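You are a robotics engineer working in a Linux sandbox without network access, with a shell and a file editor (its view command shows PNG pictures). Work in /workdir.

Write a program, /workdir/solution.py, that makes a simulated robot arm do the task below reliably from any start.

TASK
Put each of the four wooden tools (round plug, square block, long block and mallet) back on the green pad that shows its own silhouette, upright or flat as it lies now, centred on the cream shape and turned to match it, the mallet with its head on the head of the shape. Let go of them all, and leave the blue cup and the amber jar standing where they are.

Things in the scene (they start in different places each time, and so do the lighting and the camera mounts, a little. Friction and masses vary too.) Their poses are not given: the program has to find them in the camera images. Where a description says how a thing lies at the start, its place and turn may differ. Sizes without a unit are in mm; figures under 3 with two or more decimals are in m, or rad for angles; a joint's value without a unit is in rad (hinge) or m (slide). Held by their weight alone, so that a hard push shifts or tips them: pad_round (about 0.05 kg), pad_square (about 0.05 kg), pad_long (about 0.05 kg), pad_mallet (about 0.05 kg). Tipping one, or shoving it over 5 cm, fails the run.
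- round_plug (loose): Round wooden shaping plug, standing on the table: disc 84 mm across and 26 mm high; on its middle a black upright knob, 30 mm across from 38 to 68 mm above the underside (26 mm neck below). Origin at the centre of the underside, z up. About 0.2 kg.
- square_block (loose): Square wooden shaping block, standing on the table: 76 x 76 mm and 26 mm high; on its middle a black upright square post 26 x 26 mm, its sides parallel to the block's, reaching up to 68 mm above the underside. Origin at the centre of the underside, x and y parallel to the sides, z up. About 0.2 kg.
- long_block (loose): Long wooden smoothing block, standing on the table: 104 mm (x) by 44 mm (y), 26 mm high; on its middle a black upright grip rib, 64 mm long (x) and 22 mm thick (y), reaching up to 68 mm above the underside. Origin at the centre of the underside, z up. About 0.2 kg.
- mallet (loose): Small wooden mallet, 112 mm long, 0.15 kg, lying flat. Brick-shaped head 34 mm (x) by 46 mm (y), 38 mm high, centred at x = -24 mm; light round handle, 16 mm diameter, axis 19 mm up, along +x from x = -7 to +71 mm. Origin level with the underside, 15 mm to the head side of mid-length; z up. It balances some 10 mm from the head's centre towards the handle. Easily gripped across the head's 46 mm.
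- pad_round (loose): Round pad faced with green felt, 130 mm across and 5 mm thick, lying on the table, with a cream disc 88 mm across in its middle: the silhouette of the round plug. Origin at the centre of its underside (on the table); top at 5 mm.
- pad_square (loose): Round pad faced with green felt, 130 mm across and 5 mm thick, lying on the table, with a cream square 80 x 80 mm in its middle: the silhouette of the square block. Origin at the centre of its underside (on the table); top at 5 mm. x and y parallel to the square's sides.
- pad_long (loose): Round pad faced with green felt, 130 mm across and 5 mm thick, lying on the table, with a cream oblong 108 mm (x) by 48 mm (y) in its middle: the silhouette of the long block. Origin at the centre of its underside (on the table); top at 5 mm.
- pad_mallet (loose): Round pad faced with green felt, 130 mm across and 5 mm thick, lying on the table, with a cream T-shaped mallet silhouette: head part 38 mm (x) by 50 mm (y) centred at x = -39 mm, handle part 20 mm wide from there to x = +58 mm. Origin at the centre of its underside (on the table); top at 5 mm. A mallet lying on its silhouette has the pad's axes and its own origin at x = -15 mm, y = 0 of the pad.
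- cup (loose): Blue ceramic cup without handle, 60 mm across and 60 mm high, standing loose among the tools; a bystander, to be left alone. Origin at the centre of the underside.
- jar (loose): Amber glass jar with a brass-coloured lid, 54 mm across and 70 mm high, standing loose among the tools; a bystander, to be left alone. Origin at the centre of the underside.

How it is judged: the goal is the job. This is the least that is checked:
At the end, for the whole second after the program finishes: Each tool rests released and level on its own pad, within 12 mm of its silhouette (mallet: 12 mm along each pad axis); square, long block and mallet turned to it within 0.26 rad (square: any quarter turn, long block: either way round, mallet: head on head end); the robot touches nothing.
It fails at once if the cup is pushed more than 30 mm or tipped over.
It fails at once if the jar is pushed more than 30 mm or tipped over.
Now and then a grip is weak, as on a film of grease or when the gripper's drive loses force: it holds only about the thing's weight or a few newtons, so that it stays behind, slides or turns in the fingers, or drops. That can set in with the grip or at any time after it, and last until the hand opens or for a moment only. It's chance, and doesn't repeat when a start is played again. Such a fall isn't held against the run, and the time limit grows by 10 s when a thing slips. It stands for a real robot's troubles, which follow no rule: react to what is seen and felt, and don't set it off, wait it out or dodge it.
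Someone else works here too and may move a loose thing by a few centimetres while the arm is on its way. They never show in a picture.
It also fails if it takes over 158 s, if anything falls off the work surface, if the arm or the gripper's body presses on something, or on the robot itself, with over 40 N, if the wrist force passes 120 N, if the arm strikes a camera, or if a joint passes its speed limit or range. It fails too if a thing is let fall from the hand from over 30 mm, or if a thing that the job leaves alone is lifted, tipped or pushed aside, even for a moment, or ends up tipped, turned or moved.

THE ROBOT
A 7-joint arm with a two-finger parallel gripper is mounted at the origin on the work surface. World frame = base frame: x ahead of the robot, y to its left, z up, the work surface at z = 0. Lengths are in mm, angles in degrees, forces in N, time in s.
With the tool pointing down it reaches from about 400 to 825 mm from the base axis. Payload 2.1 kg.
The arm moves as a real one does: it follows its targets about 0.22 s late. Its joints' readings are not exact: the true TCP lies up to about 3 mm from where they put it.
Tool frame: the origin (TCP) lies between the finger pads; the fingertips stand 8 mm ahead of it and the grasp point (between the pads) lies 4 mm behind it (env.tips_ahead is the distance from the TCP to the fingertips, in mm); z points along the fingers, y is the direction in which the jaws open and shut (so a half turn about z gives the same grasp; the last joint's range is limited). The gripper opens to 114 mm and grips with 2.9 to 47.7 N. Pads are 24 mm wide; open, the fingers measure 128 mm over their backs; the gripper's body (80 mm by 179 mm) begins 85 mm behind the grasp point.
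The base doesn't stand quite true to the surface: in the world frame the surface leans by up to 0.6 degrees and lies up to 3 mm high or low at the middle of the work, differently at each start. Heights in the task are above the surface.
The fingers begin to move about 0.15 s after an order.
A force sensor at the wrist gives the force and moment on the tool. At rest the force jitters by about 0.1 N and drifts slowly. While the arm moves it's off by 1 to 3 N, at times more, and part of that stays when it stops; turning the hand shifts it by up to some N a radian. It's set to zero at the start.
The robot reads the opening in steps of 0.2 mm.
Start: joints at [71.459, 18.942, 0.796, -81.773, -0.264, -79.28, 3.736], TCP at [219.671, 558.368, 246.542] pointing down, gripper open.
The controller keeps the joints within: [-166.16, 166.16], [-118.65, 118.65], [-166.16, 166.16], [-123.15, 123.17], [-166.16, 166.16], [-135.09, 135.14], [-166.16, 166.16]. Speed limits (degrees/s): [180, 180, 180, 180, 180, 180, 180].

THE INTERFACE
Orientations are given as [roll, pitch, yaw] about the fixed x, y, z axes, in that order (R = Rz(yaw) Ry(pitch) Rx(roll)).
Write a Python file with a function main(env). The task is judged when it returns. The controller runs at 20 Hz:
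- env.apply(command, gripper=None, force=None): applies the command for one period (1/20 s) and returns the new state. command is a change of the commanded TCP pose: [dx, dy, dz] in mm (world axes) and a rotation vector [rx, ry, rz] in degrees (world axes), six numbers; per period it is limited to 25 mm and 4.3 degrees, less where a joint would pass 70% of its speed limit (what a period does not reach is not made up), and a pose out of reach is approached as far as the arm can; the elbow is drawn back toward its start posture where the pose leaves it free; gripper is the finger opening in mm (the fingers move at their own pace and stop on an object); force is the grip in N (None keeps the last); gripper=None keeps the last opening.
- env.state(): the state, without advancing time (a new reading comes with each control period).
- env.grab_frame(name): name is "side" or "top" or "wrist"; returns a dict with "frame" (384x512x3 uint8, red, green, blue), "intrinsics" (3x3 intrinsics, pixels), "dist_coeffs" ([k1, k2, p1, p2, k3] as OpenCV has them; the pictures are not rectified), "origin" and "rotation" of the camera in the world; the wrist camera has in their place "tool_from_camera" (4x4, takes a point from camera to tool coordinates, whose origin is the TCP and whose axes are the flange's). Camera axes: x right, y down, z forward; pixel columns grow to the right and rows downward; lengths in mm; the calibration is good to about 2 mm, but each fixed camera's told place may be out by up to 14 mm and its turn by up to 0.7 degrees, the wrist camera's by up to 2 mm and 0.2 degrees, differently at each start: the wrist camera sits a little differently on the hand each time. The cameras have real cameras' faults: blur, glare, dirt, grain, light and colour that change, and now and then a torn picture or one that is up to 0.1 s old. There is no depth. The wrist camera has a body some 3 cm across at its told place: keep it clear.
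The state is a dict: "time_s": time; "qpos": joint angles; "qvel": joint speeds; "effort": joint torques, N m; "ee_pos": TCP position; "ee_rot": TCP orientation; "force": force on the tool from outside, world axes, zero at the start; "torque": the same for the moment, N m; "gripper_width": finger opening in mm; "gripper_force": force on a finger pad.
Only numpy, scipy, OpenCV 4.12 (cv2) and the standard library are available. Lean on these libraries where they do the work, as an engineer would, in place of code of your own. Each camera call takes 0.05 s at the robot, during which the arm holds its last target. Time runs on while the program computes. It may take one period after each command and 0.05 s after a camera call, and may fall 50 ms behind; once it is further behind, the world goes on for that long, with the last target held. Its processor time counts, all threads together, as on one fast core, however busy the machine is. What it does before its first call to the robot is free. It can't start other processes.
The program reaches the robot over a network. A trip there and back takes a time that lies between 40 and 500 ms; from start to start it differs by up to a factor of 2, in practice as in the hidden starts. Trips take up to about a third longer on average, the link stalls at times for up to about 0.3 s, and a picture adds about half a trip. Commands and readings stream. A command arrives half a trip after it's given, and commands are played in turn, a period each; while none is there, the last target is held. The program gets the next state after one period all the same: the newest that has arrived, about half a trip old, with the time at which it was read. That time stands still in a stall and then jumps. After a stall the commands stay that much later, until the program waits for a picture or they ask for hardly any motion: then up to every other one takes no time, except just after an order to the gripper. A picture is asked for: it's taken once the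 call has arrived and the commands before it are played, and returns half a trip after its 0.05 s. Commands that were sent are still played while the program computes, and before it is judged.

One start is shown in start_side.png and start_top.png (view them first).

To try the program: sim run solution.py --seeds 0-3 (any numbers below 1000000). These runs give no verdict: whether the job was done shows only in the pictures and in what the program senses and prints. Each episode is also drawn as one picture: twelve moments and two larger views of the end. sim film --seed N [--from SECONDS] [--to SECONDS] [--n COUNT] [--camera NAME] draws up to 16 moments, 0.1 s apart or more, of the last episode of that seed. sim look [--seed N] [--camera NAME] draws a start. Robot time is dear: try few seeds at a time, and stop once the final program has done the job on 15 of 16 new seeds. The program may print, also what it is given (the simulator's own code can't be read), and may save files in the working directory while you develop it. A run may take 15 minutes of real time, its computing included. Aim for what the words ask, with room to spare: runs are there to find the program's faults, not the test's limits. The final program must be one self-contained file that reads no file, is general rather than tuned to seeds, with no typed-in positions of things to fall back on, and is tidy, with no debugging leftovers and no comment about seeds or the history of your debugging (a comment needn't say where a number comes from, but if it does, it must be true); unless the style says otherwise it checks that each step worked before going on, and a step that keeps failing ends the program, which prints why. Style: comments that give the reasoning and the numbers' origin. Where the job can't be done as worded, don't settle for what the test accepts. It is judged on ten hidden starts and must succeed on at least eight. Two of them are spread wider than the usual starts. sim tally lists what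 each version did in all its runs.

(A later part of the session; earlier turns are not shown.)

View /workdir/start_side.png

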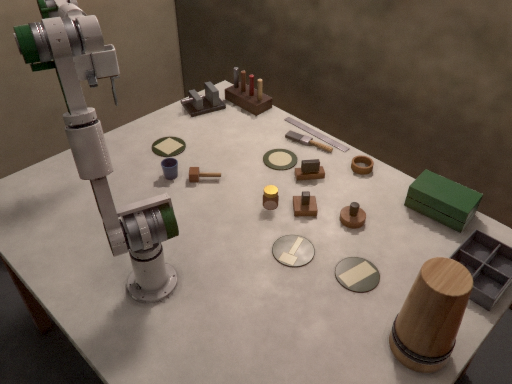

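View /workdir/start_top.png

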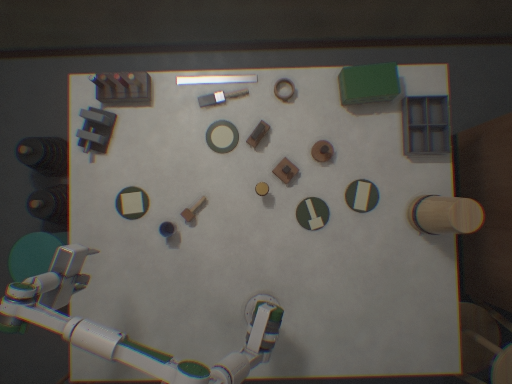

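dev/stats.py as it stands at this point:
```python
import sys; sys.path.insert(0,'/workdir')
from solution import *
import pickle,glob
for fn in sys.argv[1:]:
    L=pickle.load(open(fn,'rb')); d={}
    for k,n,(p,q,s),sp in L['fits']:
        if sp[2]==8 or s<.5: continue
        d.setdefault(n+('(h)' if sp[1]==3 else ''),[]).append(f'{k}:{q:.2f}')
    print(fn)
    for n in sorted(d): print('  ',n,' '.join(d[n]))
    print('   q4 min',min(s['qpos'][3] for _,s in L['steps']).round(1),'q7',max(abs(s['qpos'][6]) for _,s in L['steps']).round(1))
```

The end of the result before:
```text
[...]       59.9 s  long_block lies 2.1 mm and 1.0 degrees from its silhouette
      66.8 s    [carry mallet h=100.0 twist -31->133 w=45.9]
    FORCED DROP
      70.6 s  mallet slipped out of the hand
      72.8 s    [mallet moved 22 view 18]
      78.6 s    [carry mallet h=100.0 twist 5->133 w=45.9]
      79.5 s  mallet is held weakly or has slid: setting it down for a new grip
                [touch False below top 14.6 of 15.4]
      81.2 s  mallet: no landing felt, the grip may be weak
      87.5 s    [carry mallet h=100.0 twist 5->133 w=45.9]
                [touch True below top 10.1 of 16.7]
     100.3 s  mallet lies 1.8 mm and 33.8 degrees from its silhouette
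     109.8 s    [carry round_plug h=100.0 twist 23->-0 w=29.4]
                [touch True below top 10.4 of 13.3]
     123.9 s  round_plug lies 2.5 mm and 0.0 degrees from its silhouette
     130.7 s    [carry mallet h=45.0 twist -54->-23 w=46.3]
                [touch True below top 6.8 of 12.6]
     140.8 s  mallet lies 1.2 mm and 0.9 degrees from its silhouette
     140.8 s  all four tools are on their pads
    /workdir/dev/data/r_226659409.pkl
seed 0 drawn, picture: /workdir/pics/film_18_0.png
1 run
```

```bash
cd /workdir; md5sum solution.py; sim run solution.py --seeds 100-107
```

```text
898982b970ce6f9c1018c8f6091d439c  solution.py
seed 100: ran (90.97 s, 2.27 s of it while the program computed)
  peaks (forces smoothed over 0.04 s; joint_speed as a share of its limit): {'wrist_N': 16.61, 'joint_speed': 0.39}
  printed:
      10.2 s  found pad_long, jar, round_plug, pad_mallet, pad_round, pad_square, square_block, long_block, mallet, cup
      27.4 s  round_plug lies 0.7 mm and 0.0 degrees from its silhouette
      45.4 s  square_block lies 1.9 mm and 0.3 degrees from its silhouette
      64.2 s  long_block lies 2.7 mm and 1.1 degrees from its silhouette
      83.5 s  mallet lies 2.2 mm and 0.7 degrees from its silhouette
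      89.5 s  all four tools are on their pads
seed 101: ran (120.32 s, 2.72 s of it while the program computed)
  peaks (forces smoothed over 0.04 s; joint_speed as a share of its limit): {'wrist_N': 23.27, 'joint_speed': 0.47}
  printed:
      11.0 s  found pad_round, pad_square, jar, pad_long, round_plug, pad_mallet, square_block, long_block, mallet, cup
      19.5 s  long_block slipped out of the hand
      26.7 s  long_block is held weakly or has slid: setting it down for a new grip
      49.0 s  long_block lies 2.1 mm and 0.6 degrees from its silhouette
      67.7 s  square_block lies 1.2 mm and 0.3 degrees from its silhouette
      87.7 s  round_plug lies 2.0 mm and 0.0 degrees from its silhouette
     110.5 s  mallet lies 2.6 mm and 0.2 degrees from its silhouette
     118.8 s  all four tools are on their pads
seed 102: ran (93.38 s, 2.5 s of it while the program computed)
  peaks (forces smoothed over 0.04 s; joint_speed as a share of its limit): {'wrist_N': 20.53, 'joint_speed': 0.46}; upsets: ['round_plug was moved 26 mm at 21.7 s']
  printed:
      10.4 s  found pad_round, cup, round_plug, pad_mallet, pad_square, long_block, pad_long, mallet, jar, square_block
      30.3 s  square_block lies 2.4 mm and 0.9 degrees from its silhouette
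      48.1 s  mallet lies 0.5 mm and 0.3 degrees from its silhouette
      65.4 s  long_block lies 0.6 mm and 0.1 degrees from its silhouette
      85.0 s  round_plug lies 0.7 mm and 0.0 degrees from its silhouette
      91.8 s  all four tools are on their pads
seed 103: ran (120.82 s, 4.08 s of it while the program computed)
  peaks (forces smoothed over 0.04 s; joint_speed as a share of its limit): {'wrist_N': 19.73, 'joint_speed': 0.5}; upsets: ['round_plug was moved 18 mm at 12.5 s']
  printed:
      11.2 s  found pad_round, pad_long, pad_square, pad_mallet, round_plug, jar, mallet, square_block, cup, long_block
      32.0 s  round_plug lies 0.6 mm and 0.0 degrees from its silhouette
      50.0 s  long_block lies 2.5 mm and 0.1 degrees from its silhouette
      70.0 s  square_block lies 3.3 mm and 0.5 degrees from its silhouette
      90.3 s  mallet lies 0.3 mm and 19.3 degrees from its silhouette
     110.4 s  mallet lies 1.6 mm and 0.1 degrees from its silhouette
     119.3 s  long_block lies 2.1 mm and 0.3 degrees from its silhouette
     119.3 s  all four tools are on their pads
seed 104: ran (95.18 s, 2.48 s of it while the program computed)
  peaks (forces smoothed over 0.04 s; joint_speed as a share of its limit): {'wrist_N': 17.18, 'joint_speed': 0.35}
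  printed:
      10.7 s  found pad_long, jar, pad_mallet, pad_square, pad_round, round_plug, mallet, long_block, square_block, cup
      29.9 s  square_block lies 2.2 mm and 0.2 degrees from its silhouette
      51.0 s  mallet lies 1.8 mm and 0.8 degrees from its silhouette
      69.0 s  round_plug lies 0.4 mm and 0.0 degrees from its silhouette
      86.0 s  long_block lies 0.4 mm and 0.2 degrees from its silhouette
      93.6 s  all four tools are on their pads
seed 105: ran (92.23 s, 2.34 s of it while the program computed)
  peaks (forces smoothed over 0.04 s; joint_speed as a share of its limit): {'wrist_N': 11.87, 'joint_speed': 0.44}; upsets: ['round_plug was moved 29 mm at 12.1 s']
  printed:
      10.8 s  found pad_round, pad_square, pad_mallet, round_plug, pad_long, jar, square_block, mallet, long_block, cup
      28.2 s  round_plug lies 1.6 mm and 0.0 degrees from its silhouette
      44.9 s  long_block lies 0.8 mm and 0.1 degrees from its silhouette
      62.6 s  square_block lies 1.3 mm and 0.9 degrees from its silhouette
      82.9 s  mallet lies 2.4 mm and 0.0 degrees from its silhouette
      90.8 s  all four tools are on their pads
seed 106: ran (94.84 s, 2.4 s of it while the program computed)
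  peaks (forces smoothed over 0.04 s; joint_speed as a share of its limit): {'wrist_N': 20.14, 'joint_speed': 0.49}
  printed:
      11.0 s  found pad_long, pad_round, jar, pad_square, long_block, mallet, round_plug, square_block, pad_mallet, cup
      31.3 s  long_block lies 1.2 mm and 0.1 degrees from its silhouette
      49.4 s  square_block lies 1.6 mm and 0.3 degrees from its silhouette
      67.8 s  mallet lies 1.4 mm and 0.3 degrees from its silhouette
      86.4 s  round_plug lies 1.8 mm and 0.0 degrees from its silhouette
      93.3 s  all four tools are on their pads
seed 107: ran (93.02 s, 2.36 s of it while the program computed)
  peaks (forces smoothed over 0.04 s; joint_speed as a share of its limit): {'wrist_N': 21.78, 'joint_speed': 0.39}
  printed:
      10.9 s  found pad_round, pad_square, pad_long, pad_mallet, round_plug, mallet, jar, square_block, long_block, cup
      28.0 s  round_plug lies 0.4 mm and 0.0 degrees from its silhouette
      46.6 s  long_block lies 1.8 mm and 1.4 degrees from its silhouette
      63.6 s  square_block lies 2.2 mm and 0.3 degrees from its silhouette
      84.1 s  mallet lies 1.2 mm and 0.7 degrees from its silhouette
      91.6 s  all four tools are on their pads
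seed 100 drawn, picture: /workdir/pics/film_26_100.png
seed 101 drawn, picture: /workdir/pics/film_26_101.png
seed 102 drawn, picture: /workdir/pics/film_26_102.png
seed 103 drawn, picture: /workdir/pics/film_26_103.png
seed 104 drawn, picture: /workdir/pics/film_26_104.png
seed 105 drawn, picture: /workdir/pics/film_26_105.png
seed 106 drawn, picture: /workdir/pics/film_26_106.png
seed 107 drawn, picture: /workdir/pics/film_26_107.png
8 run
```

```bash
cd /workdir; cat > dev/ends.py <<'E'
import cv2,numpy as np,sys,glob,subprocess,re
rows=[]
for s in range(int(sys.argv[1]),int(sys.argv[2])+1):
    f=cv2.imread(sorted(glob.glob(f'pics/film_*_{s}.png'))[-1])
    top=f[675+110:675+340,600+110:600+490]
    a,b=f[0:225,0:300],f[450:675,900:1200]
    d=np.hstack([x[65:195,70:260] for x in (a,b)])
    t=np.vstack([cv2.resize(top,(510,309),interpolation=cv2.INTER_CUBIC),cv2.resize(d,(510,175),interpolation=cv2.INTER_CUBIC)])
    cv2.putText(t,str(s),(5,22),0,.7,(0,255,255),2); rows.append(t)
cv2.imwrite('dev/m.png',np.vstack([np.hstack(rows[:4]),np.hstack(rows[4:])]))
E
python3 dev/ends.py 100 107
```

View /workdir/dev/m.png

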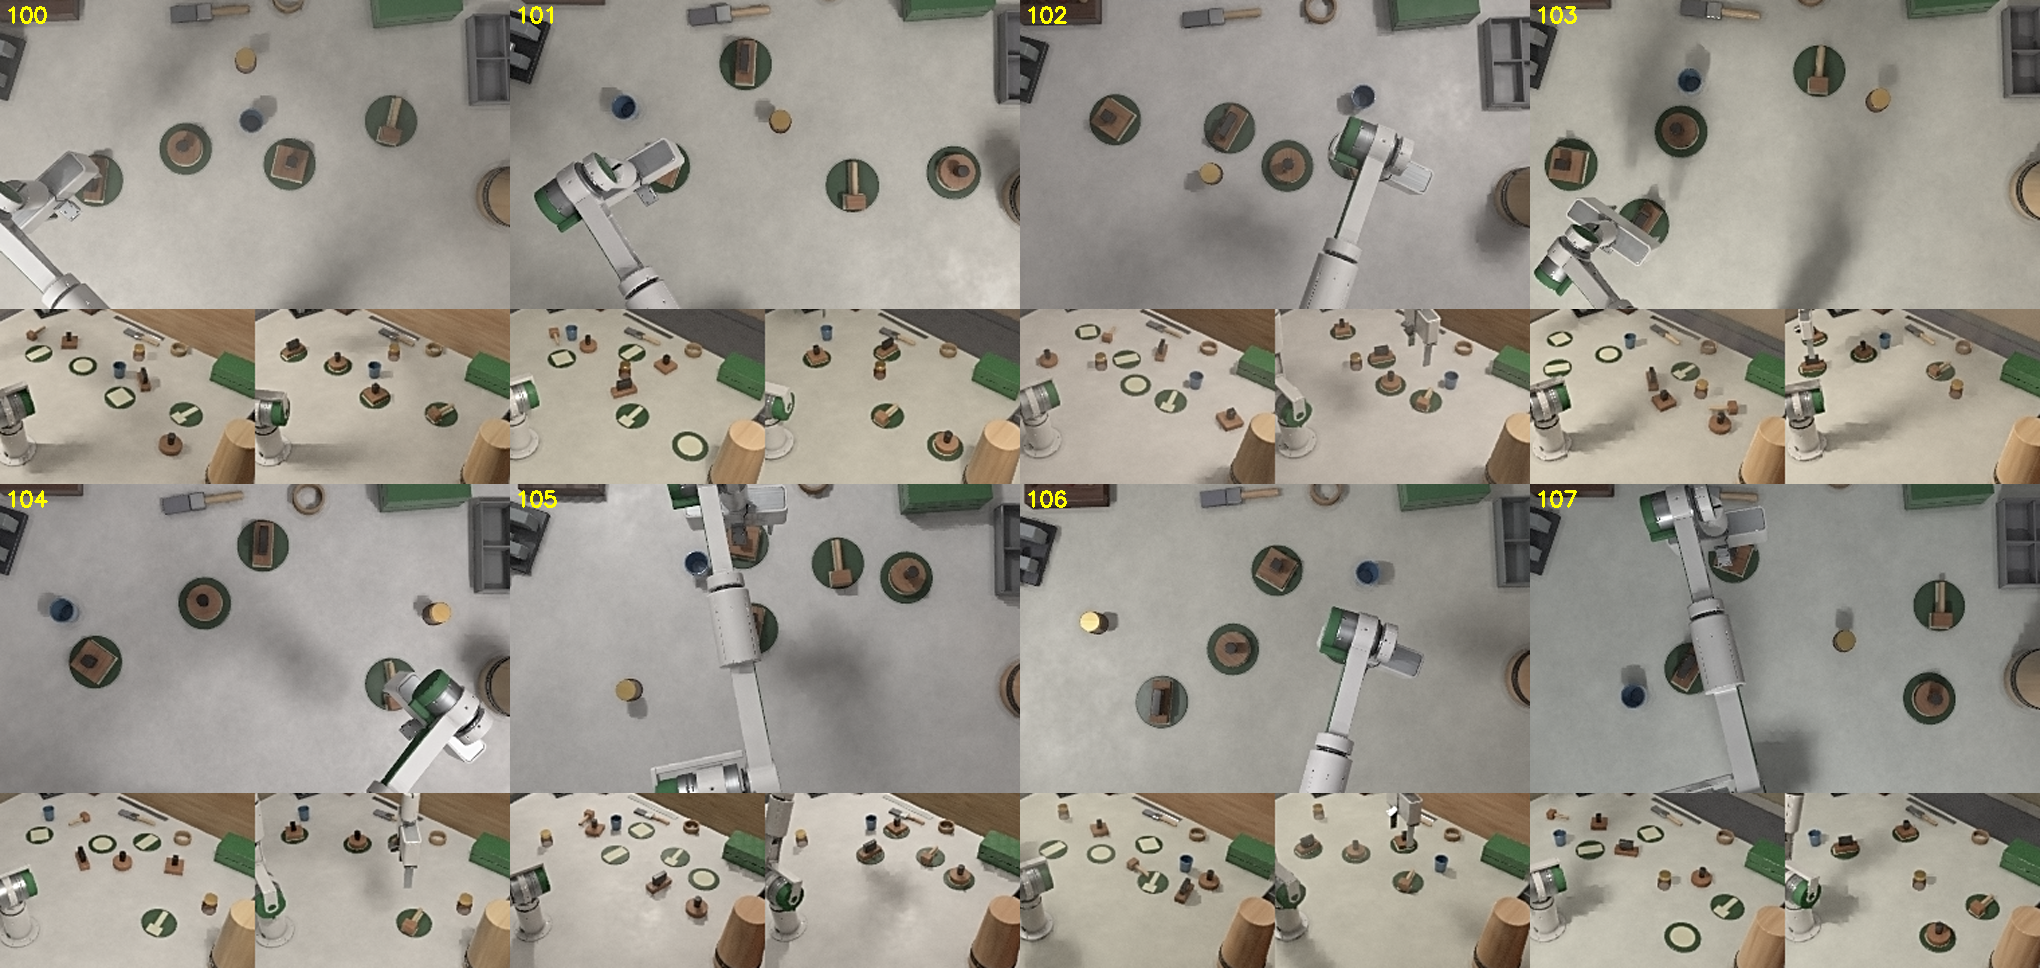

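```bash
cd /workdir; sim run solution.py --seeds 108-115 | grep -v "found\|drawn"; python3 dev/ends.py 108 115; md5sum solution.py; sim tally solution.py
```

View /workdir/dev/m.png

```text
seed 108: ran (88.59 s, 2.71 s of it while the program computed)
  peaks (forces smoothed over 0.04 s; joint_speed as a share of its limit): {'wrist_N': 18.25, 'joint_speed': 0.32}; upsets: ['round_plug was moved 27 mm at 29.0 s']
  printed:
      28.1 s  square_block lies 0.6 mm and 0.1 degrees from its silhouette
      45.2 s  long_block lies 1.2 mm and 1.2 degrees from its silhouette
      63.4 s  round_plug lies 0.6 mm and 0.0 degrees from its silhouette
      82.9 s  mallet lies 1.3 mm and 0.3 degrees from its silhouette
      87.1 s  all four tools are on their pads
seed 109: ran (123.64 s, 4.08 s of it while the program computed)
  peaks (forces smoothed over 0.04 s; joint_speed as a share of its limit): {'wrist_N': 16.67, 'joint_speed': 0.48}
  printed:
      27.9 s  long_block lies 2.4 mm and 0.5 degrees from its silhouette
      47.5 s  square_block lies 0.7 mm and 0.6 degrees from its silhouette
      65.2 s  round_plug lies 0.7 mm and 0.0 degrees from its silhouette
      85.2 s  mallet lies 1.6 mm and 14.1 degrees from its silhouette
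      94.4 s  mallet: bad grip, 46 mm wide (should be 46), 10 N
      96.7 s  mallet lies 4.6 mm and 13.7 degrees from its silhouette
     111.4 s  mallet lies 0.7 mm and 0.1 degrees from its silhouette
     122.1 s  long_block lies 2.6 mm and 0.4 degrees from its silhouette
     122.1 s  all four tools are on their pads
seed 110: ran (101.99 s, 2.82 s of it while the program computed)
  peaks (forces smoothed over 0.04 s; joint_speed as a share of its limit): {'wrist_N': 11.43, 'joint_speed': 0.41}
  printed:
      27.4 s  square_block lies 0.2 mm and 0.3 degrees from its silhouette
      36.3 s  mallet slipped out of the hand
      54.9 s  mallet lies 2.0 mm and 0.0 degrees from its silhouette
      61.5 s  long_block: bad grip, 22 mm wide (should be 22), 11 N
      78.0 s  long_block lies 0.9 mm and 0.5 degrees from its silhouette
      93.8 s  round_plug lies 0.3 mm and 0.0 degrees from its silhouette
     100.3 s  all four tools are on their pads
seed 111: ran (89.83 s, 2.53 s of it while the program computed)
  peaks (forces smoothed over 0.04 s; joint_speed as a share of its limit): {'wrist_N': 12.81, 'joint_speed': 0.49}
  printed:
      27.6 s  round_plug lies 0.1 mm and 0.0 degrees from its silhouette
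      43.5 s  square_block lies 0.5 mm and 0.2 degrees from its silhouette
      61.5 s  long_block lies 1.4 mm and 0.8 degrees from its silhouette
      82.0 s  mallet lies 1.3 mm and 0.2 degrees from its silhouette
      88.3 s  all four tools are on their pads
seed 112: ran (93.62 s, 2.56 s of it while the program computed)
  peaks (forces smoothed over 0.04 s; joint_speed as a share of its limit): {'wrist_N': 15.5, 'joint_speed': 0.45}
  printed:
      26.9 s  long_block lies 0.8 mm and 0.3 degrees from its silhouette
      44.6 s  square_block lies 0.5 mm and 0.0 degrees from its silhouette
      64.8 s  mallet lies 1.7 mm and 0.3 degrees from its silhouette
      84.3 s  round_plug lies 0.4 mm and 0.0 degrees from its silhouette
      92.2 s  all four tools are on their pads
seed 113: ran (114.76 s, 3.57 s of it while the program computed)
  peaks (forces smoothed over 0.04 s; joint_speed as a share of its limit): {'wrist_N': 19.63, 'joint_speed': 0.37}
  printed:
      27.1 s  square_block lies 0.4 mm and 0.4 degrees from its silhouette
      44.0 s  long_block lies 2.4 mm and 0.7 degrees from its silhouette
      64.7 s  mallet lies 0.8 mm and 0.5 degrees from its silhouette
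      85.4 s  round_plug lies 0.5 mm and 0.0 degrees from its silhouette
     106.0 s  mallet lies 0.2 mm and 0.1 degrees from its silhouette
     113.3 s  square_block lies 1.6 mm and 0.3 degrees from its silhouette
     113.3 s  all four tools are on their pads
seed 114: ran (107.14 s, 2.94 s of it while the program computed)
  peaks (forces smoothed over 0.04 s; joint_speed as a share of its limit): {'wrist_N': 15.34, 'joint_speed': 0.49}
  printed:
      26.4 s  square_block lies 0.9 mm and 0.2 degrees from its silhouette
      45.4 s  long_block lies 4.2 mm and 1.4 degrees from its silhouette
      63.7 s  mallet lies 2.1 mm and 21.7 degrees from its silhouette
      83.1 s  round_plug lies 2.5 mm and 0.0 degrees from its silhouette
      99.7 s  mallet lies 0.1 mm and 0.3 degrees from its silhouette
     105.6 s  all four tools are on their pads
seed 115: ran (87.31 s, 2.55 s of it while the program computed)
  peaks (forces smoothed over 0.04 s; joint_speed as a share of its limit): {'wrist_N': 17.17, 'joint_speed': 0.49}
  printed:
      27.3 s  square_block lies 1.0 mm and 1.2 degrees from its silhouette
      46.1 s  long_block lies 1.0 mm and 0.1 degrees from its silhouette
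      63.8 s  mallet lies 1.0 mm and 0.6 degrees from its silhouette
      79.5 s  round_plug lies 0.4 mm and 0.0 degrees from its silhouette
      85.8 s  all four tools are on their pads
8 run
898982b970ce6f9c1018c8f6091d439c  solution.py
version 1, dev/probe.py: 1 runs, on seeds 0; peak wrist force 0 N, highest fall 0 mm, largest shift of a thing to be left alone 0 mm
version 2, dev/probe2.py: 4 runs, on seeds 0,6,9,11; peak wrist force 3 N, highest fall 0 mm, largest shift of a thing to be left alone 0 mm
version 3, dev/run.py: 1 runs, on seeds 0; peak wrist force 7 N, highest fall 12 mm, largest shift of a thing to be left alone 0 mm
version 4, dev/run.py: 3 runs, on seeds 0,9,11; peak wrist force 17 N, highest fall 0 mm, largest shift of a thing to be left alone 0 mm
version 5, dev/run.py: 4 runs, on seeds 20-23; peak wrist force 16 N, highest fall 0 mm, largest shift of a thing to be left alone 0 mm
version 6, dev/run.py: 4 runs, on seeds 22-25; peak wrist force 23 N, highest fall 0 mm, largest shift of a thing to be left alone 0 mm
version 7, dev/stress.py: 1 runs, on seeds 0; peak wrist force 13 N, highest fall 74 mm, largest shift of a thing to be left alone 0 mm
version 8, solution.py as it stands: 16 runs, on seeds 100-115; peak wrist force 23 N, highest fall 38 mm, largest shift of a thing to be left alone 0 mm
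```

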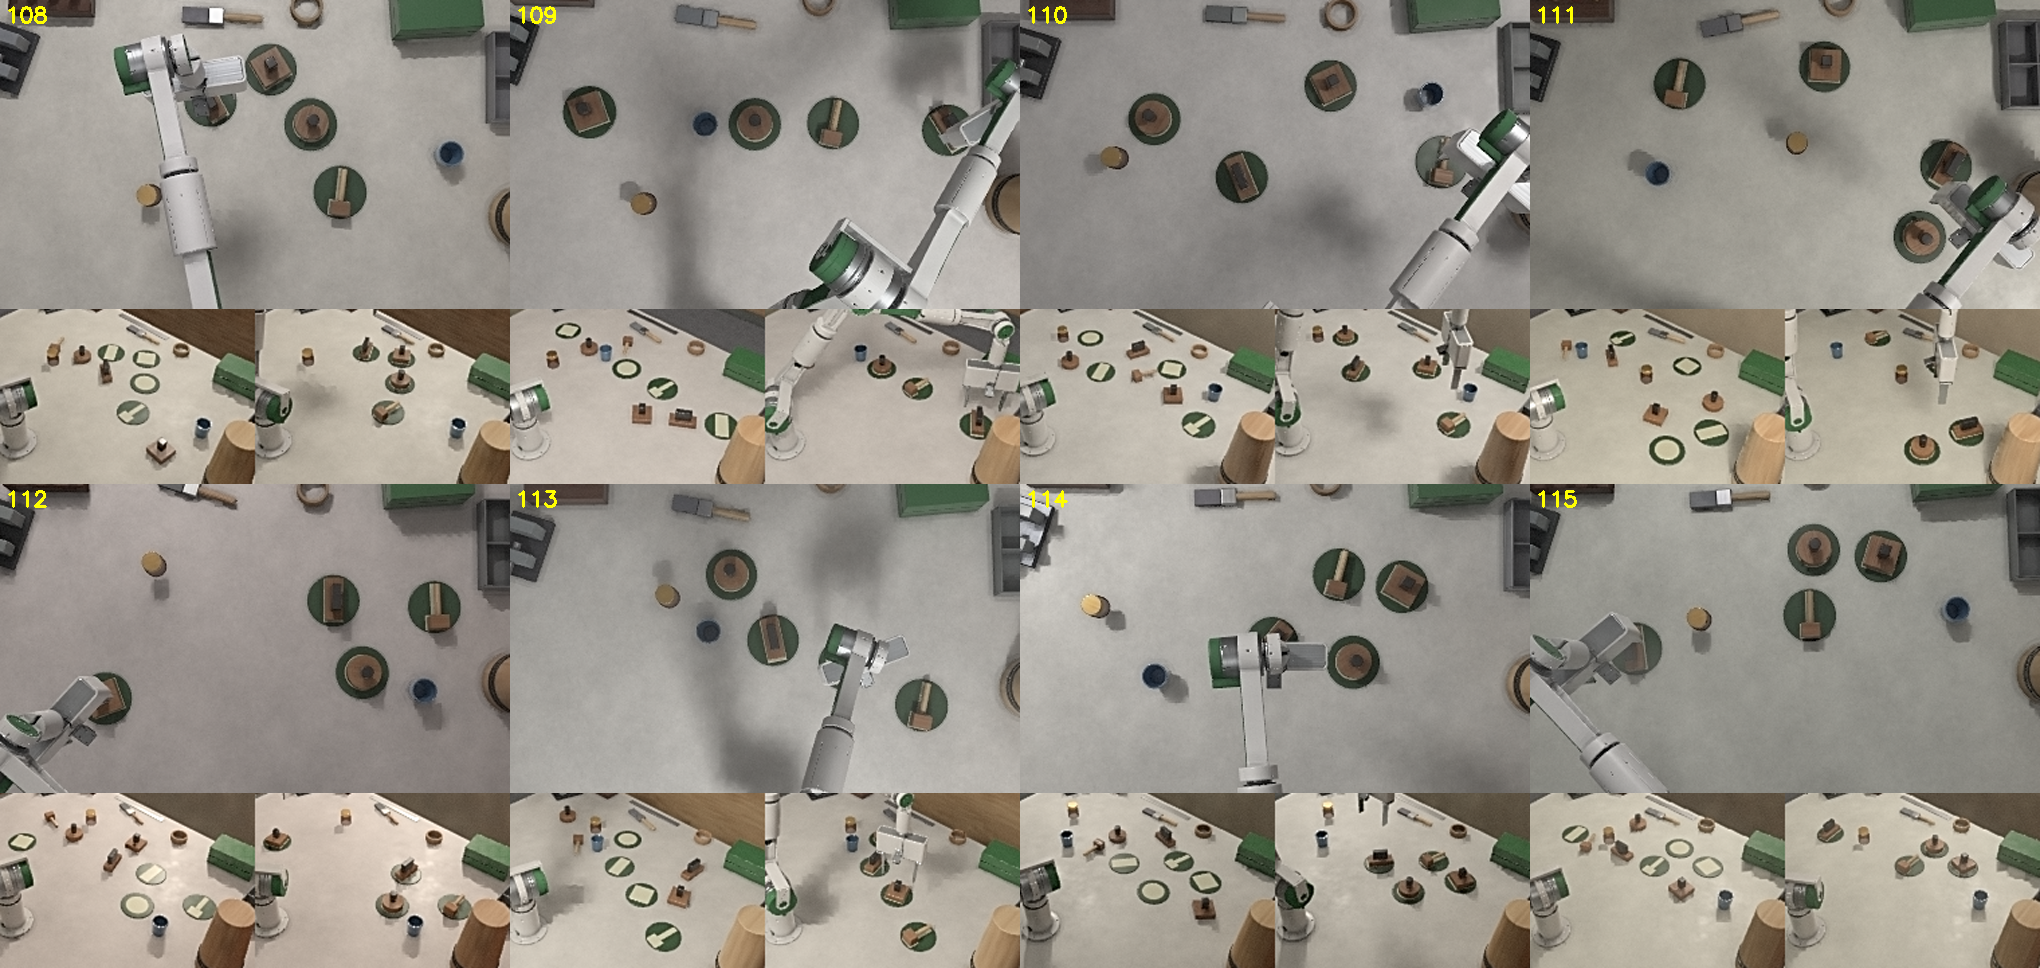

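```bash
cd /workdir; sim film --seed 113 --from 86 --to 113 --n 16 --camera wrist; sim film --seed 110 --from 33.5 --to 36.5 --n 16 --camera wrist;  sim film --seed 101 --from 17 --to 30 --n 16 --camera wrist
```

```text
picture: /workdir/pics/part_2_113.png
picture: /workdir/pics/part_3_110.png
picture: /workdir/pics/part_4_101.png
```

View /workdir/pics/part_2_113.png

View /workdir/pics/part_3_110.png

View /workdir/pics/part_4_101.png

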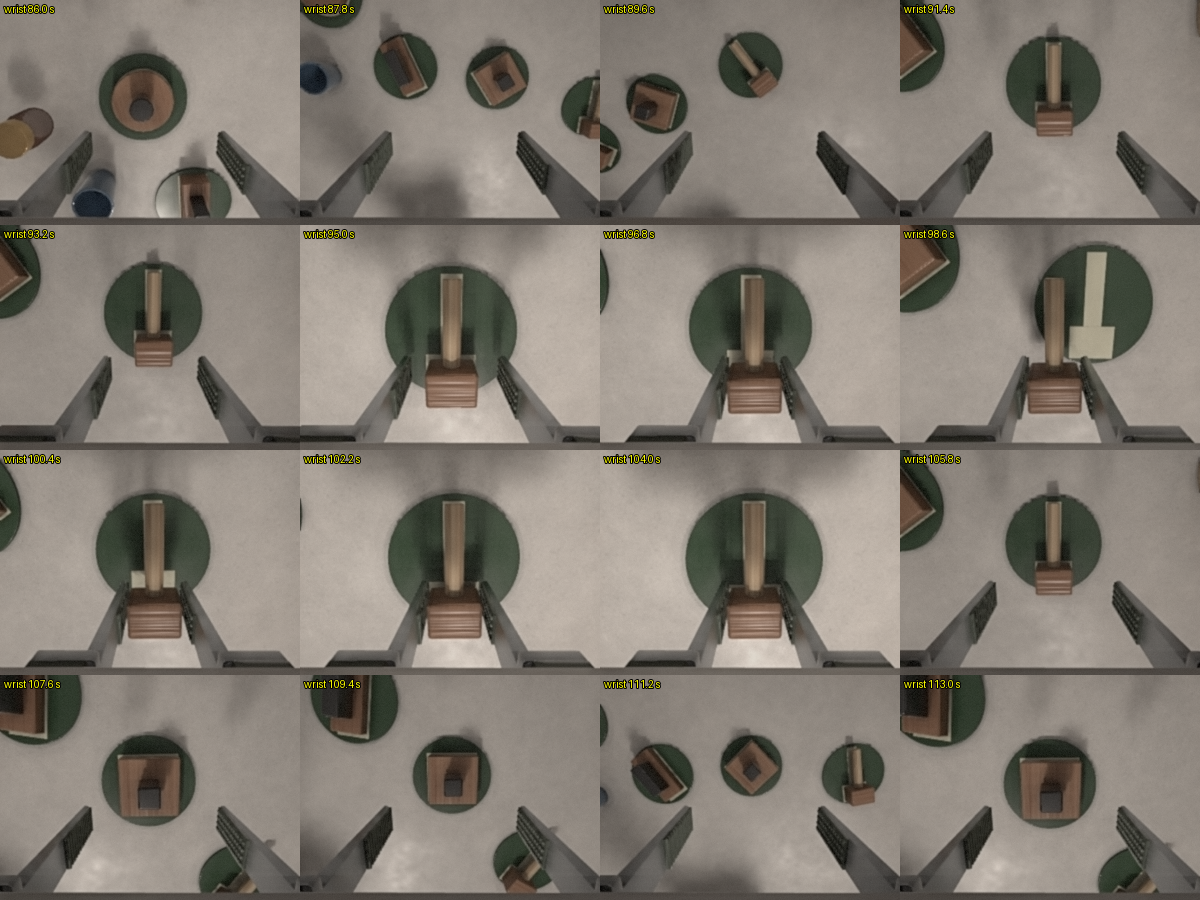

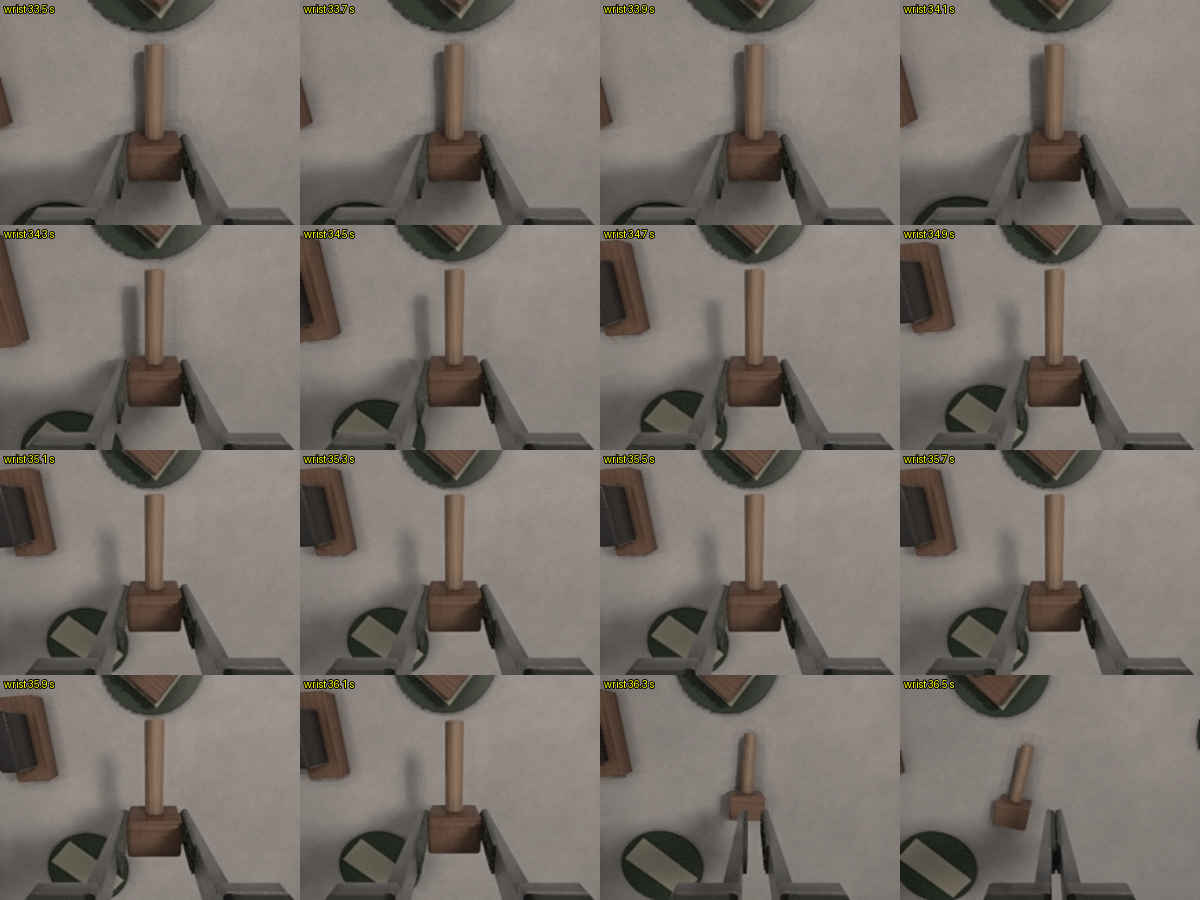

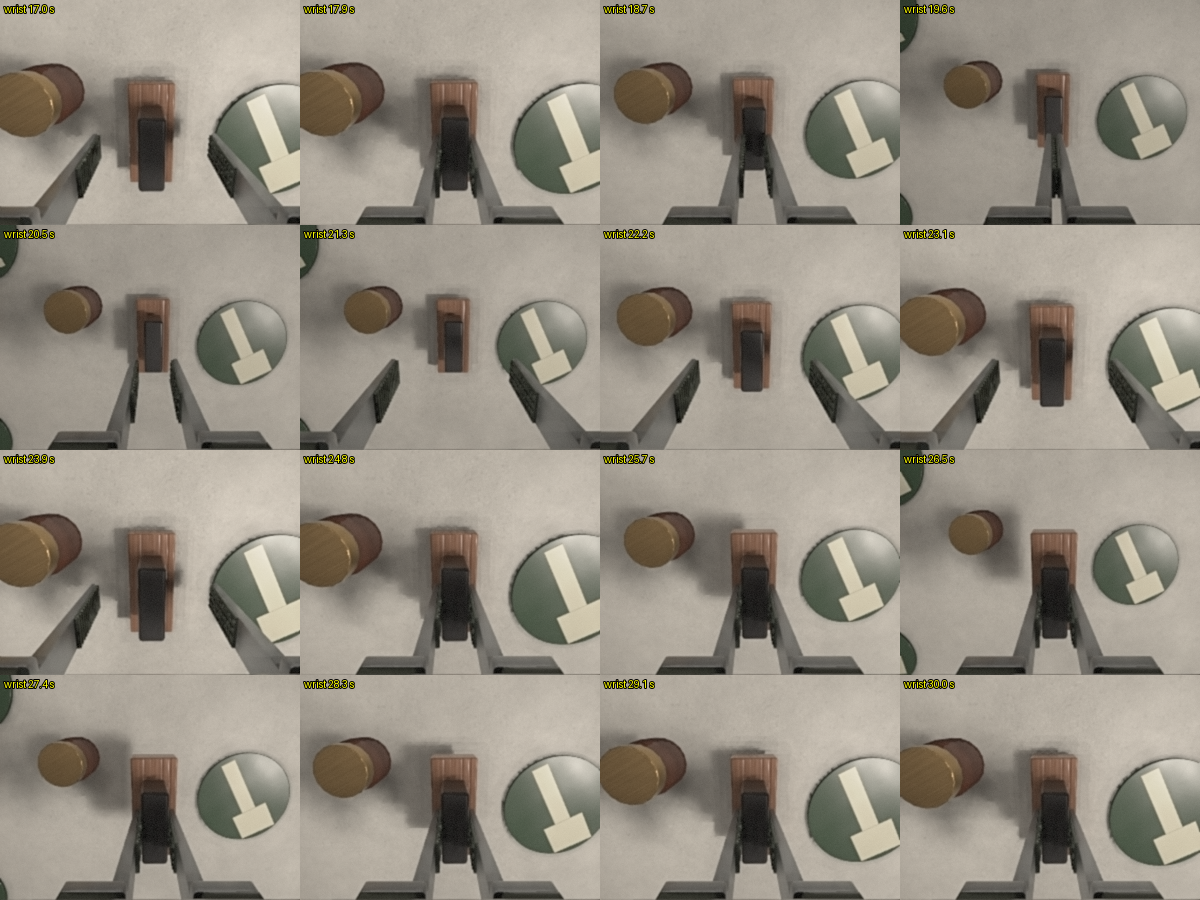

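```bash
cd /workdir; python3 - <<'E'
import pickle,numpy as np,glob
for fn in sorted(glob.glob('dev/data/r_*')):
    L=pickle.load(open(fn,'rb')); S=L['steps']
    z=np.array([s['ee_pos'][2] for p,s in S]); F=np.array([s['force'][2] for p,s in S]); w=np.array([s['gripper_width'] for p,s in S]); c=np.array([p[2] for p,s in S])
    out=[]
    for i in range(60,len(S)-1):
        if 15<w[i]<50 and w[i+1]>w[i]+.7 and abs(w[i]-w[i-10])<.7:   # a release
            j=np.arange(max(i-110,0),i); j=j[(z[j]>z[i]+2.5)&(abs(w[j]-w[i])<1)]
            if len(j)>5: out.append(f'z{z[i]:.0f}:{F[j].max()-F[j].min():.1f}')
    free=F[z>90]
    print(fn[-9:],' '.join(out),'| free Fz',free.min().round(1),free.max().round(1))
E
sim film --seed 110 --from 35.9 --to 36.6 --n 8 --camera side
```

```bash
cd /workdir; python3 dev/stats.py dev/data/r_226* dev/data/r_2258* | grep -v "(h)\|cup\|jar"
```

```text
29675.pkl z46:1.4 z68:2.3 z65:1.4 z66:1.6 z67:1.4 z66:1.2 z66:1.2 | free Fz -3.6 1.6
60757.pkl z46:1.6 z46:1.6 z23:1.7 z44:1.8 | free Fz -3.9 1.7
84235.pkl z16:2.4 z42:2.4 z42:2.3 z42:1.8 | free Fz -3.3 1.4
12440.pkl z40:3.3 z40:1.8 z39:1.9 z12:1.7 | free Fz -3.8 2.0
85280.pkl z40:1.6 z15:1.6 z39:2.1 z40:2.7 | free Fz -3.5 2.2
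13700.pkl z48:1.9 z43:1.5 z39:2.4 z19:1.5 z44:1.1 | free Fz -3.6 1.9
36831.pkl z45:2.5 z17:2.3 z47:2.0 z46:1.4 | free Fz -3.9 2.0
48003.pkl z47:1.3 z23:1.8 z49:1.8 z45:1.8 z23:1.5 | free Fz -3.0 2.0
39300.pkl z48:2.5 z23:2.2 z43:1.7 z41:2.1 | free Fz -3.2 1.4
60882.pkl z42:2.3 z47:1.6 z44:1.4 z23:1.8 | free Fz -3.0 1.7
64390.pkl z48:1.5 z47:1.8 z48:1.7 z30:2.6 | free Fz -3.4 2.2
42405.pkl z49:1.9 z32:2.0 z52:1.7 z49:1.9 z29:2.0 | free Fz -3.2 1.7
59409.pkl z50:1.8 z49:1.8 z16:1.0 z27:3.8 z46:2.0 z27:1.2 | free Fz -3.6 2.1
picture: /workdir/pics/part_5_110.png
```

```text
dev/data/r_226139300.pkl
   long_block 9:0.93 13:0.93 16:0.96 22:0.93
   mallet 9:0.82 12:0.78 21:0.87
   pad_long 15:0.98 16:0.98 22:0.97
   pad_mallet 11:0.98 12:0.98 21:0.98
   pad_round 7:0.99 8:0.99 23:0.99
   pad_square 19:0.98 20:0.98
   round_plug 5:0.83 8:0.90 23:0.97
   square_block 17:0.86 20:0.87
   q4 min -117.7 q7 89.6
dev/data/r_226160882.pkl
   long_block 5:0.95 8:0.93 22:0.81
   mallet 18:0.69 21:0.82
   pad_long 7:0.98 22:0.98
   pad_mallet 20:0.98 21:0.98
   pad_round 16:0.99 17:0.98 22:0.98
   pad_square 11:0.98 12:0.98 23:0.97
   round_plug 13:0.90 14:0.95 17:0.92 21:0.89 22:0.98
   square_block 5:0.82 9:0.88 12:0.88 23:0.77
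   q4 min -120.3 q7 60.3
dev/data/r_226164390.pkl
   long_block 5:0.95 8:0.95 23:0.89
   mallet 13:0.85 17:0.80 20:0.83
   pad_long 7:0.99 8:0.97 23:0.97
   pad_mallet 19:0.98 20:0.98
   pad_round 11:0.99 12:0.99 21:0.99 24:0.99
   pad_square 15:0.99 16:0.98 22:0.97
   round_plug 9:0.88 12:0.94 21:0.92 24:0.91
   square_block 13:0.88 16:0.86 22:0.85
   q4 min -122.3 q7 108.2
dev/data/r_226242405.pkl
   long_block 14:0.90 17:0.96 29:0.93
   mallet 10:0.83 13:0.87 23:0.85 24:0.84 25:0.85 28:0.86
   pad_long 16:0.99 17:0.96 29:0.97
   pad_mallet 12:0.98 13:0.98 23:0.97 24:0.98 25:0.98 27:0.98 28:0.97
   pad_round 8:0.99 9:0.98 30:0.97
   pad_square 21:0.98 22:0.98 31:0.99
   round_plug 5:0.95 6:0.96 9:0.89 10:0.96 30:0.93
   square_block 18:0.89 19:0.87 22:0.85 31:0.84
   q4 min -120.2 q7 65.9
dev/data/r_226659409.pkl
   long_block 8:0.77 9:0.85 11:0.87 12:0.92 15:0.94 16:0.68 18:0.81 19:0.88 21:0.86
   mallet 11:0.97 15:0.94 16:0.88 18:0.91 19:0.91 21:0.91 24:0.95 25:0.91 26:0.94 30:0.83 33:0.85
   pad_long 14:0.98
   pad_mallet 23:0.98 24:0.98 30:0.98 32:0.99 33:0.99
   pad_round 28:0.99 29:0.97
   pad_square 7:0.97 8:0.93
   round_plug 24:0.91 25:0.91 26:0.92 29:0.93
   square_block 5:0.88 8:0.87 9:0.78 11:0.84 12:0.84
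   q4 min -122.0 q7 127.4
dev/data/r_225813700.pkl
   long_block 14:0.93 17:0.87 22:0.84 25:0.93
   mallet 18:0.82 21:0.83 27:0.81
   pad_long 16:0.98 24:0.99 25:0.97
   pad_mallet 20:0.99 21:0.97 27:0.94
   pad_round 8:0.98 9:0.96 28:0.99
   pad_square 12:0.99 13:0.98 26:0.99
   round_plug 5:0.86 6:0.89 9:0.87 28:0.90
   square_block 5:0.81 6:0.88 10:0.82 13:0.88 26:0.86
   q4 min -122.5 q7 68.9
dev/data/r_225836831.pkl
   long_block 5:0.94 20:0.84 23:0.96
   mallet 9:0.80 10:0.78 13:0.85 25:0.91
   pad_long 22:0.99 23:0.98
   pad_mallet 12:0.99 13:0.98 25:0.95
   pad_round 18:0.99 19:0.98 24:0.99
   pad_square 7:0.99 8:0.98 25:0.98
   round_plug 14:0.92 16:0.99 19:0.85 24:0.92
   square_block 5:0.87 8:0.87 25:0.82
   q4 min -121.7 q7 58.0
dev/data/r_225848003.pkl
   long_block 14:0.95 17:0.96 27:0.94
   mallet 10:0.82 13:0.86 23:0.84 26:0.85
   pad_long 16:0.99 17:0.96 27:0.97
   pad_mallet 12:0.98 13:0.98 23:0.98 25:0.98 26:0.97
   pad_round 8:0.99 9:0.98 28:0.99
   pad_square 21:0.98 22:0.98 29:0.97
   round_plug 5:0.96 6:0.97 9:0.92 10:0.97 28:0.93
   square_block 18:0.90 19:0.87 22:0.85 29:0.85
   q4 min -120.4 q7 66.7
```

```bash
cd /workdir; cat > dev/rel.py <<'E'
import subprocess,cv2,numpy as np
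T={100:[27.4,45.4,64.2,83.5],101:[33.3,49.0,67.7,87.7,110.5],102:[30.3,48.1,65.4,85.0],103:[32,50,70,90.3,110.4],104:[29.9,51,69,86],105:[28.2,44.9,62.6,82.9],106:[31.3,49.4,67.8,86.4],107:[28,46.6,63.6,84.1],108:[28.1,45.2,63.4,82.9],109:[27.9,47.5,65.2,85.2,111.4],110:[27.4,54.9,78,93.8],111:[27.6,43.5,61.5,82],112:[26.9,44.6,64.8,84.3],113:[27.1,44,64.7,85.4,106],114:[26.4,45.4,63.7,83.1,99.7],115:[27.3,46.1,63.8,79.5]}
ims=[]
for s,ts in T.items():
    for t in ts:
        o=subprocess.run(f'sim film --seed {s} --from {t-2.2:.1f} --to {t-2.1:.1f} --n 2 --camera wrist'.split(),capture_output=True,text=True).stdout
        im=cv2.imread(o.split()[-1]); h=im.shape[0]; im=cv2.resize(im[:,:h*4//3],(300,225))[:,50:250].copy()
        cv2.putText(im,f'{s} {t-2.2:.1f}',(40,16),0,.5,(0,255,255),1); ims.append(im)
while len(ims)%10: ims.append(ims[0]*0)
cv2.imwrite('dev/m.png',np.vstack([np.hstack(ims[i:i+10]) for i in range(0,len(ims),10)]))
E
python3 dev/rel.py
```

View /workdir/dev/m.png

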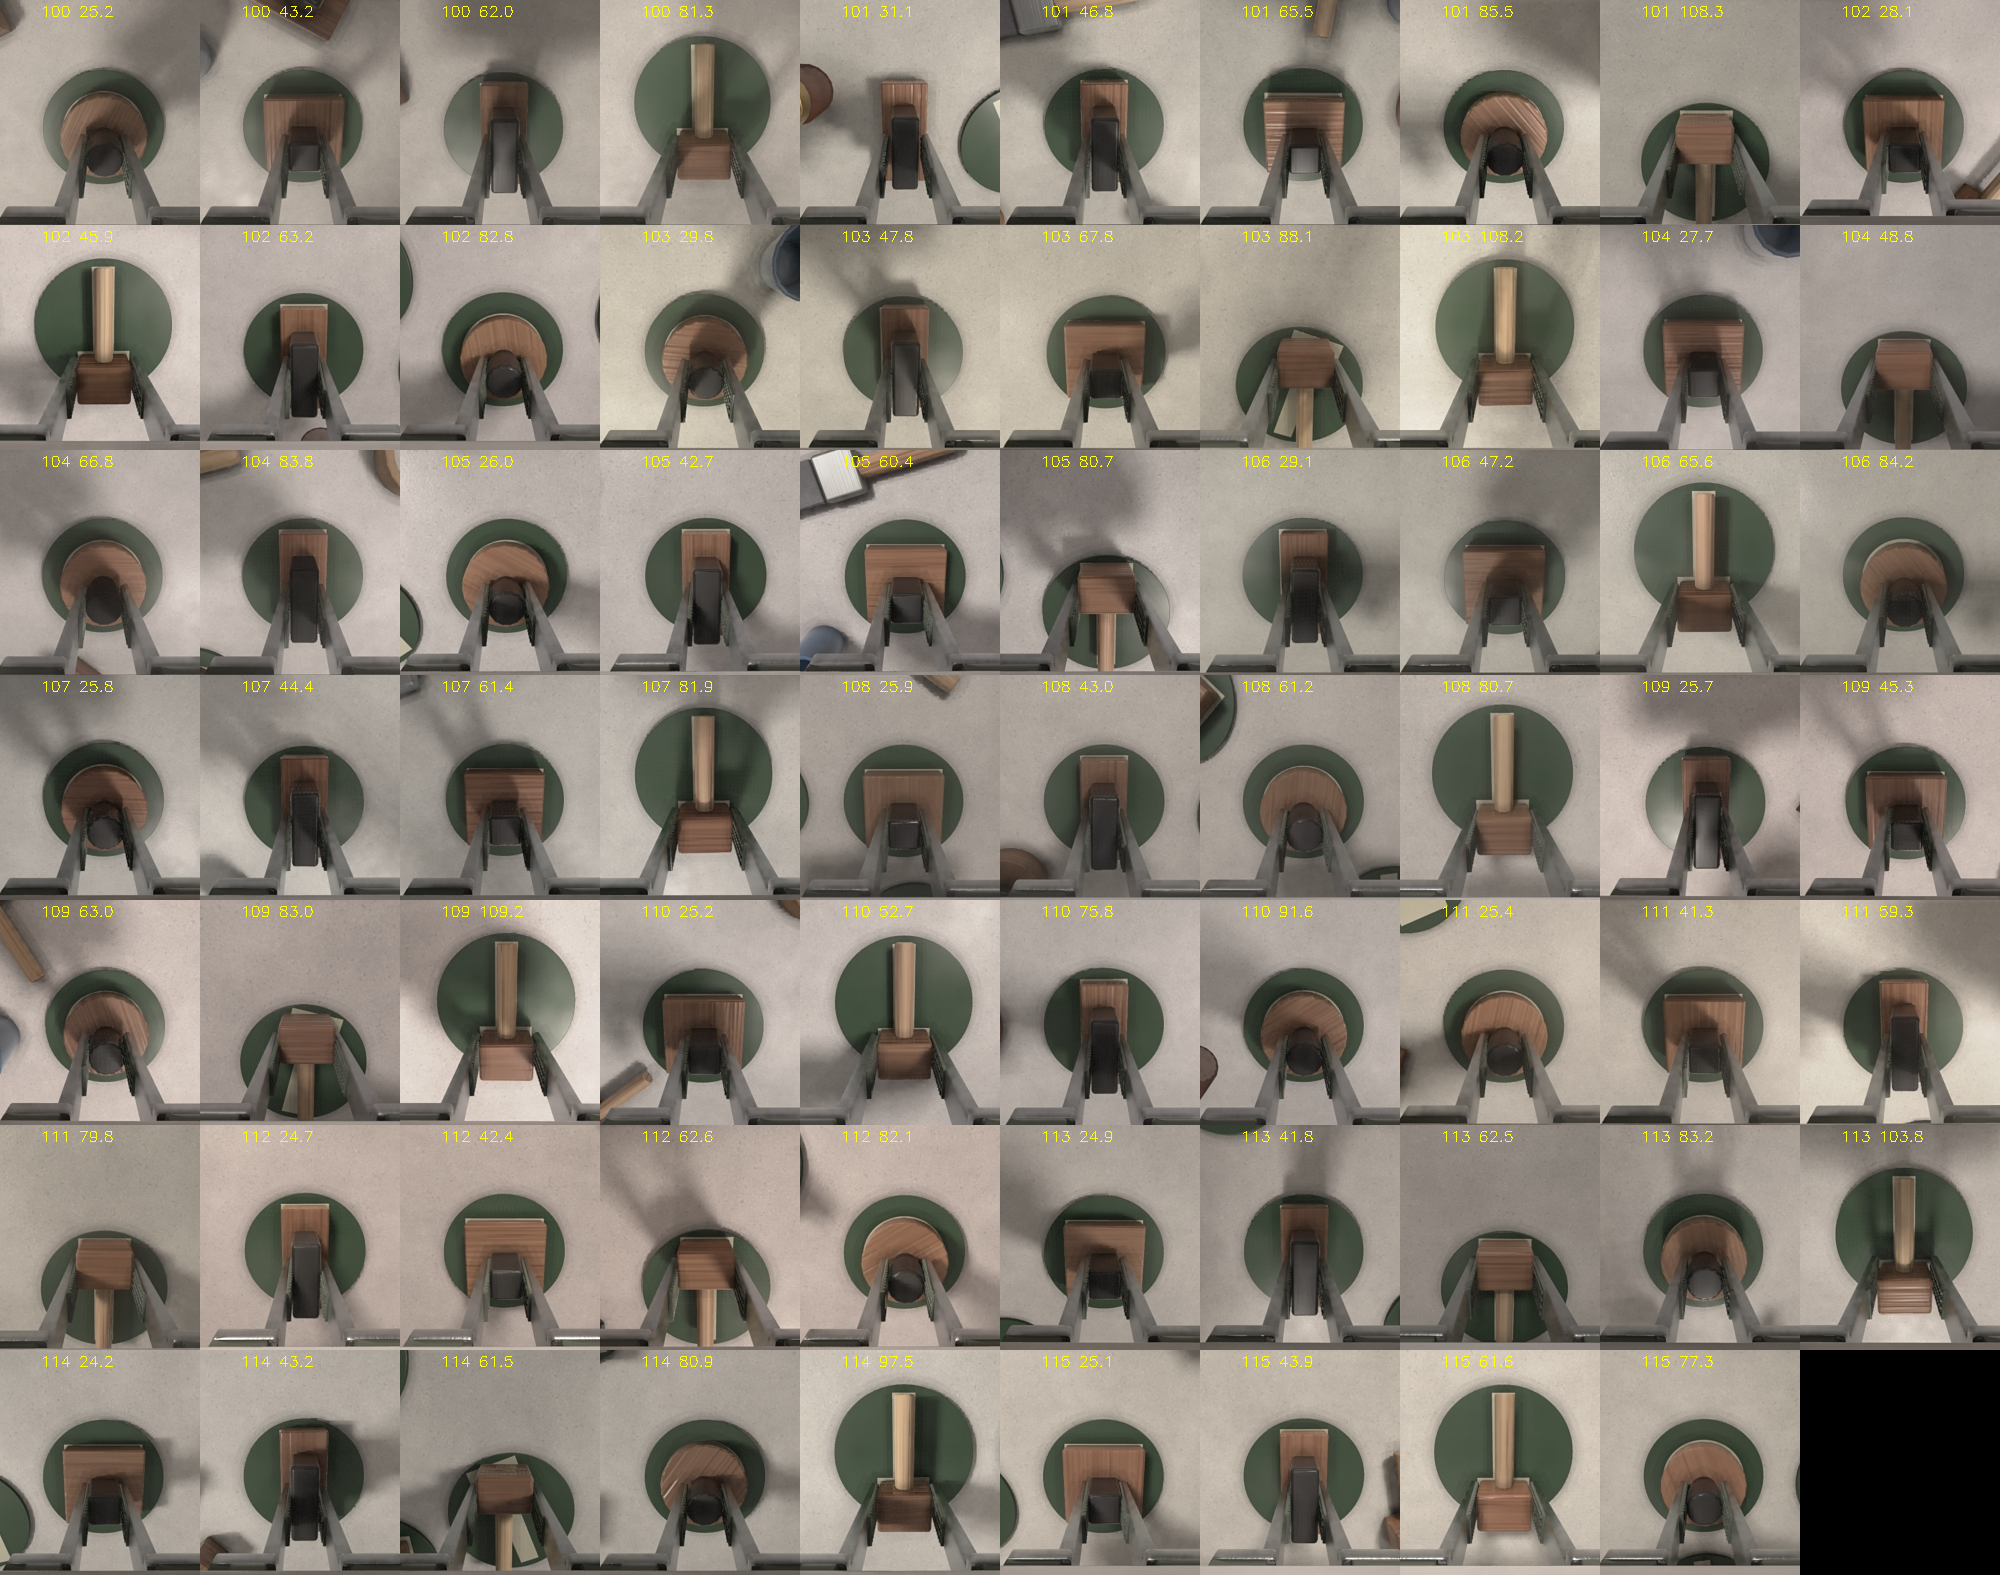

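```bash
cd /workdir; p=$(sim film --seed 101 --from 29.5 --to 34 --n 16 --camera wrist | awk '{print $NF}'); cp $p dev/m.png; grep -n -i "seed\|debug\|pickle\|open(" solution.py; md5sum solution.py
```

View /workdir/dev/m.png

```text
541:    def open(self, opening):
877:            arm.open(opening)
889:            arm.open(opening)
928:        self.arm.open(TOOLS[name].opening)
898982b970ce6f9c1018c8f6091d439c  solution.py
```

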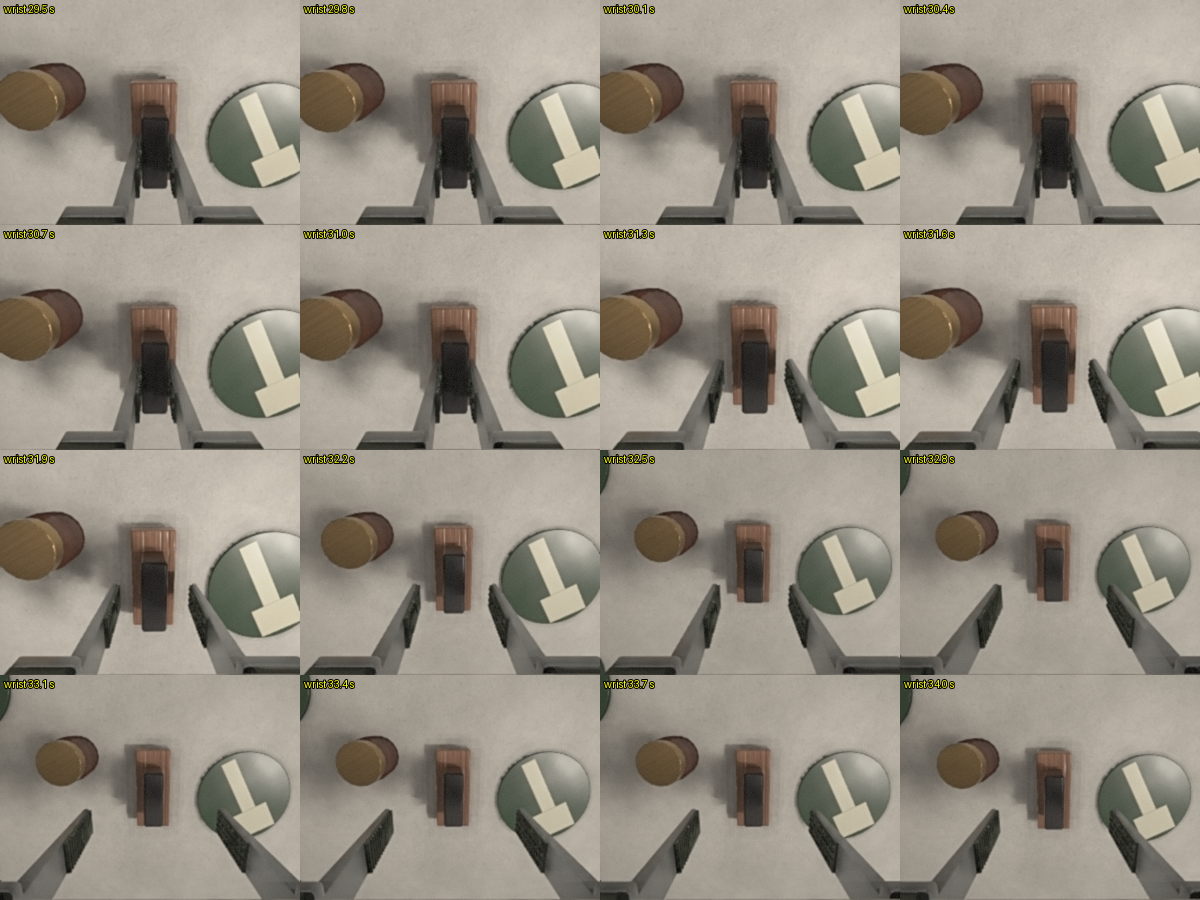

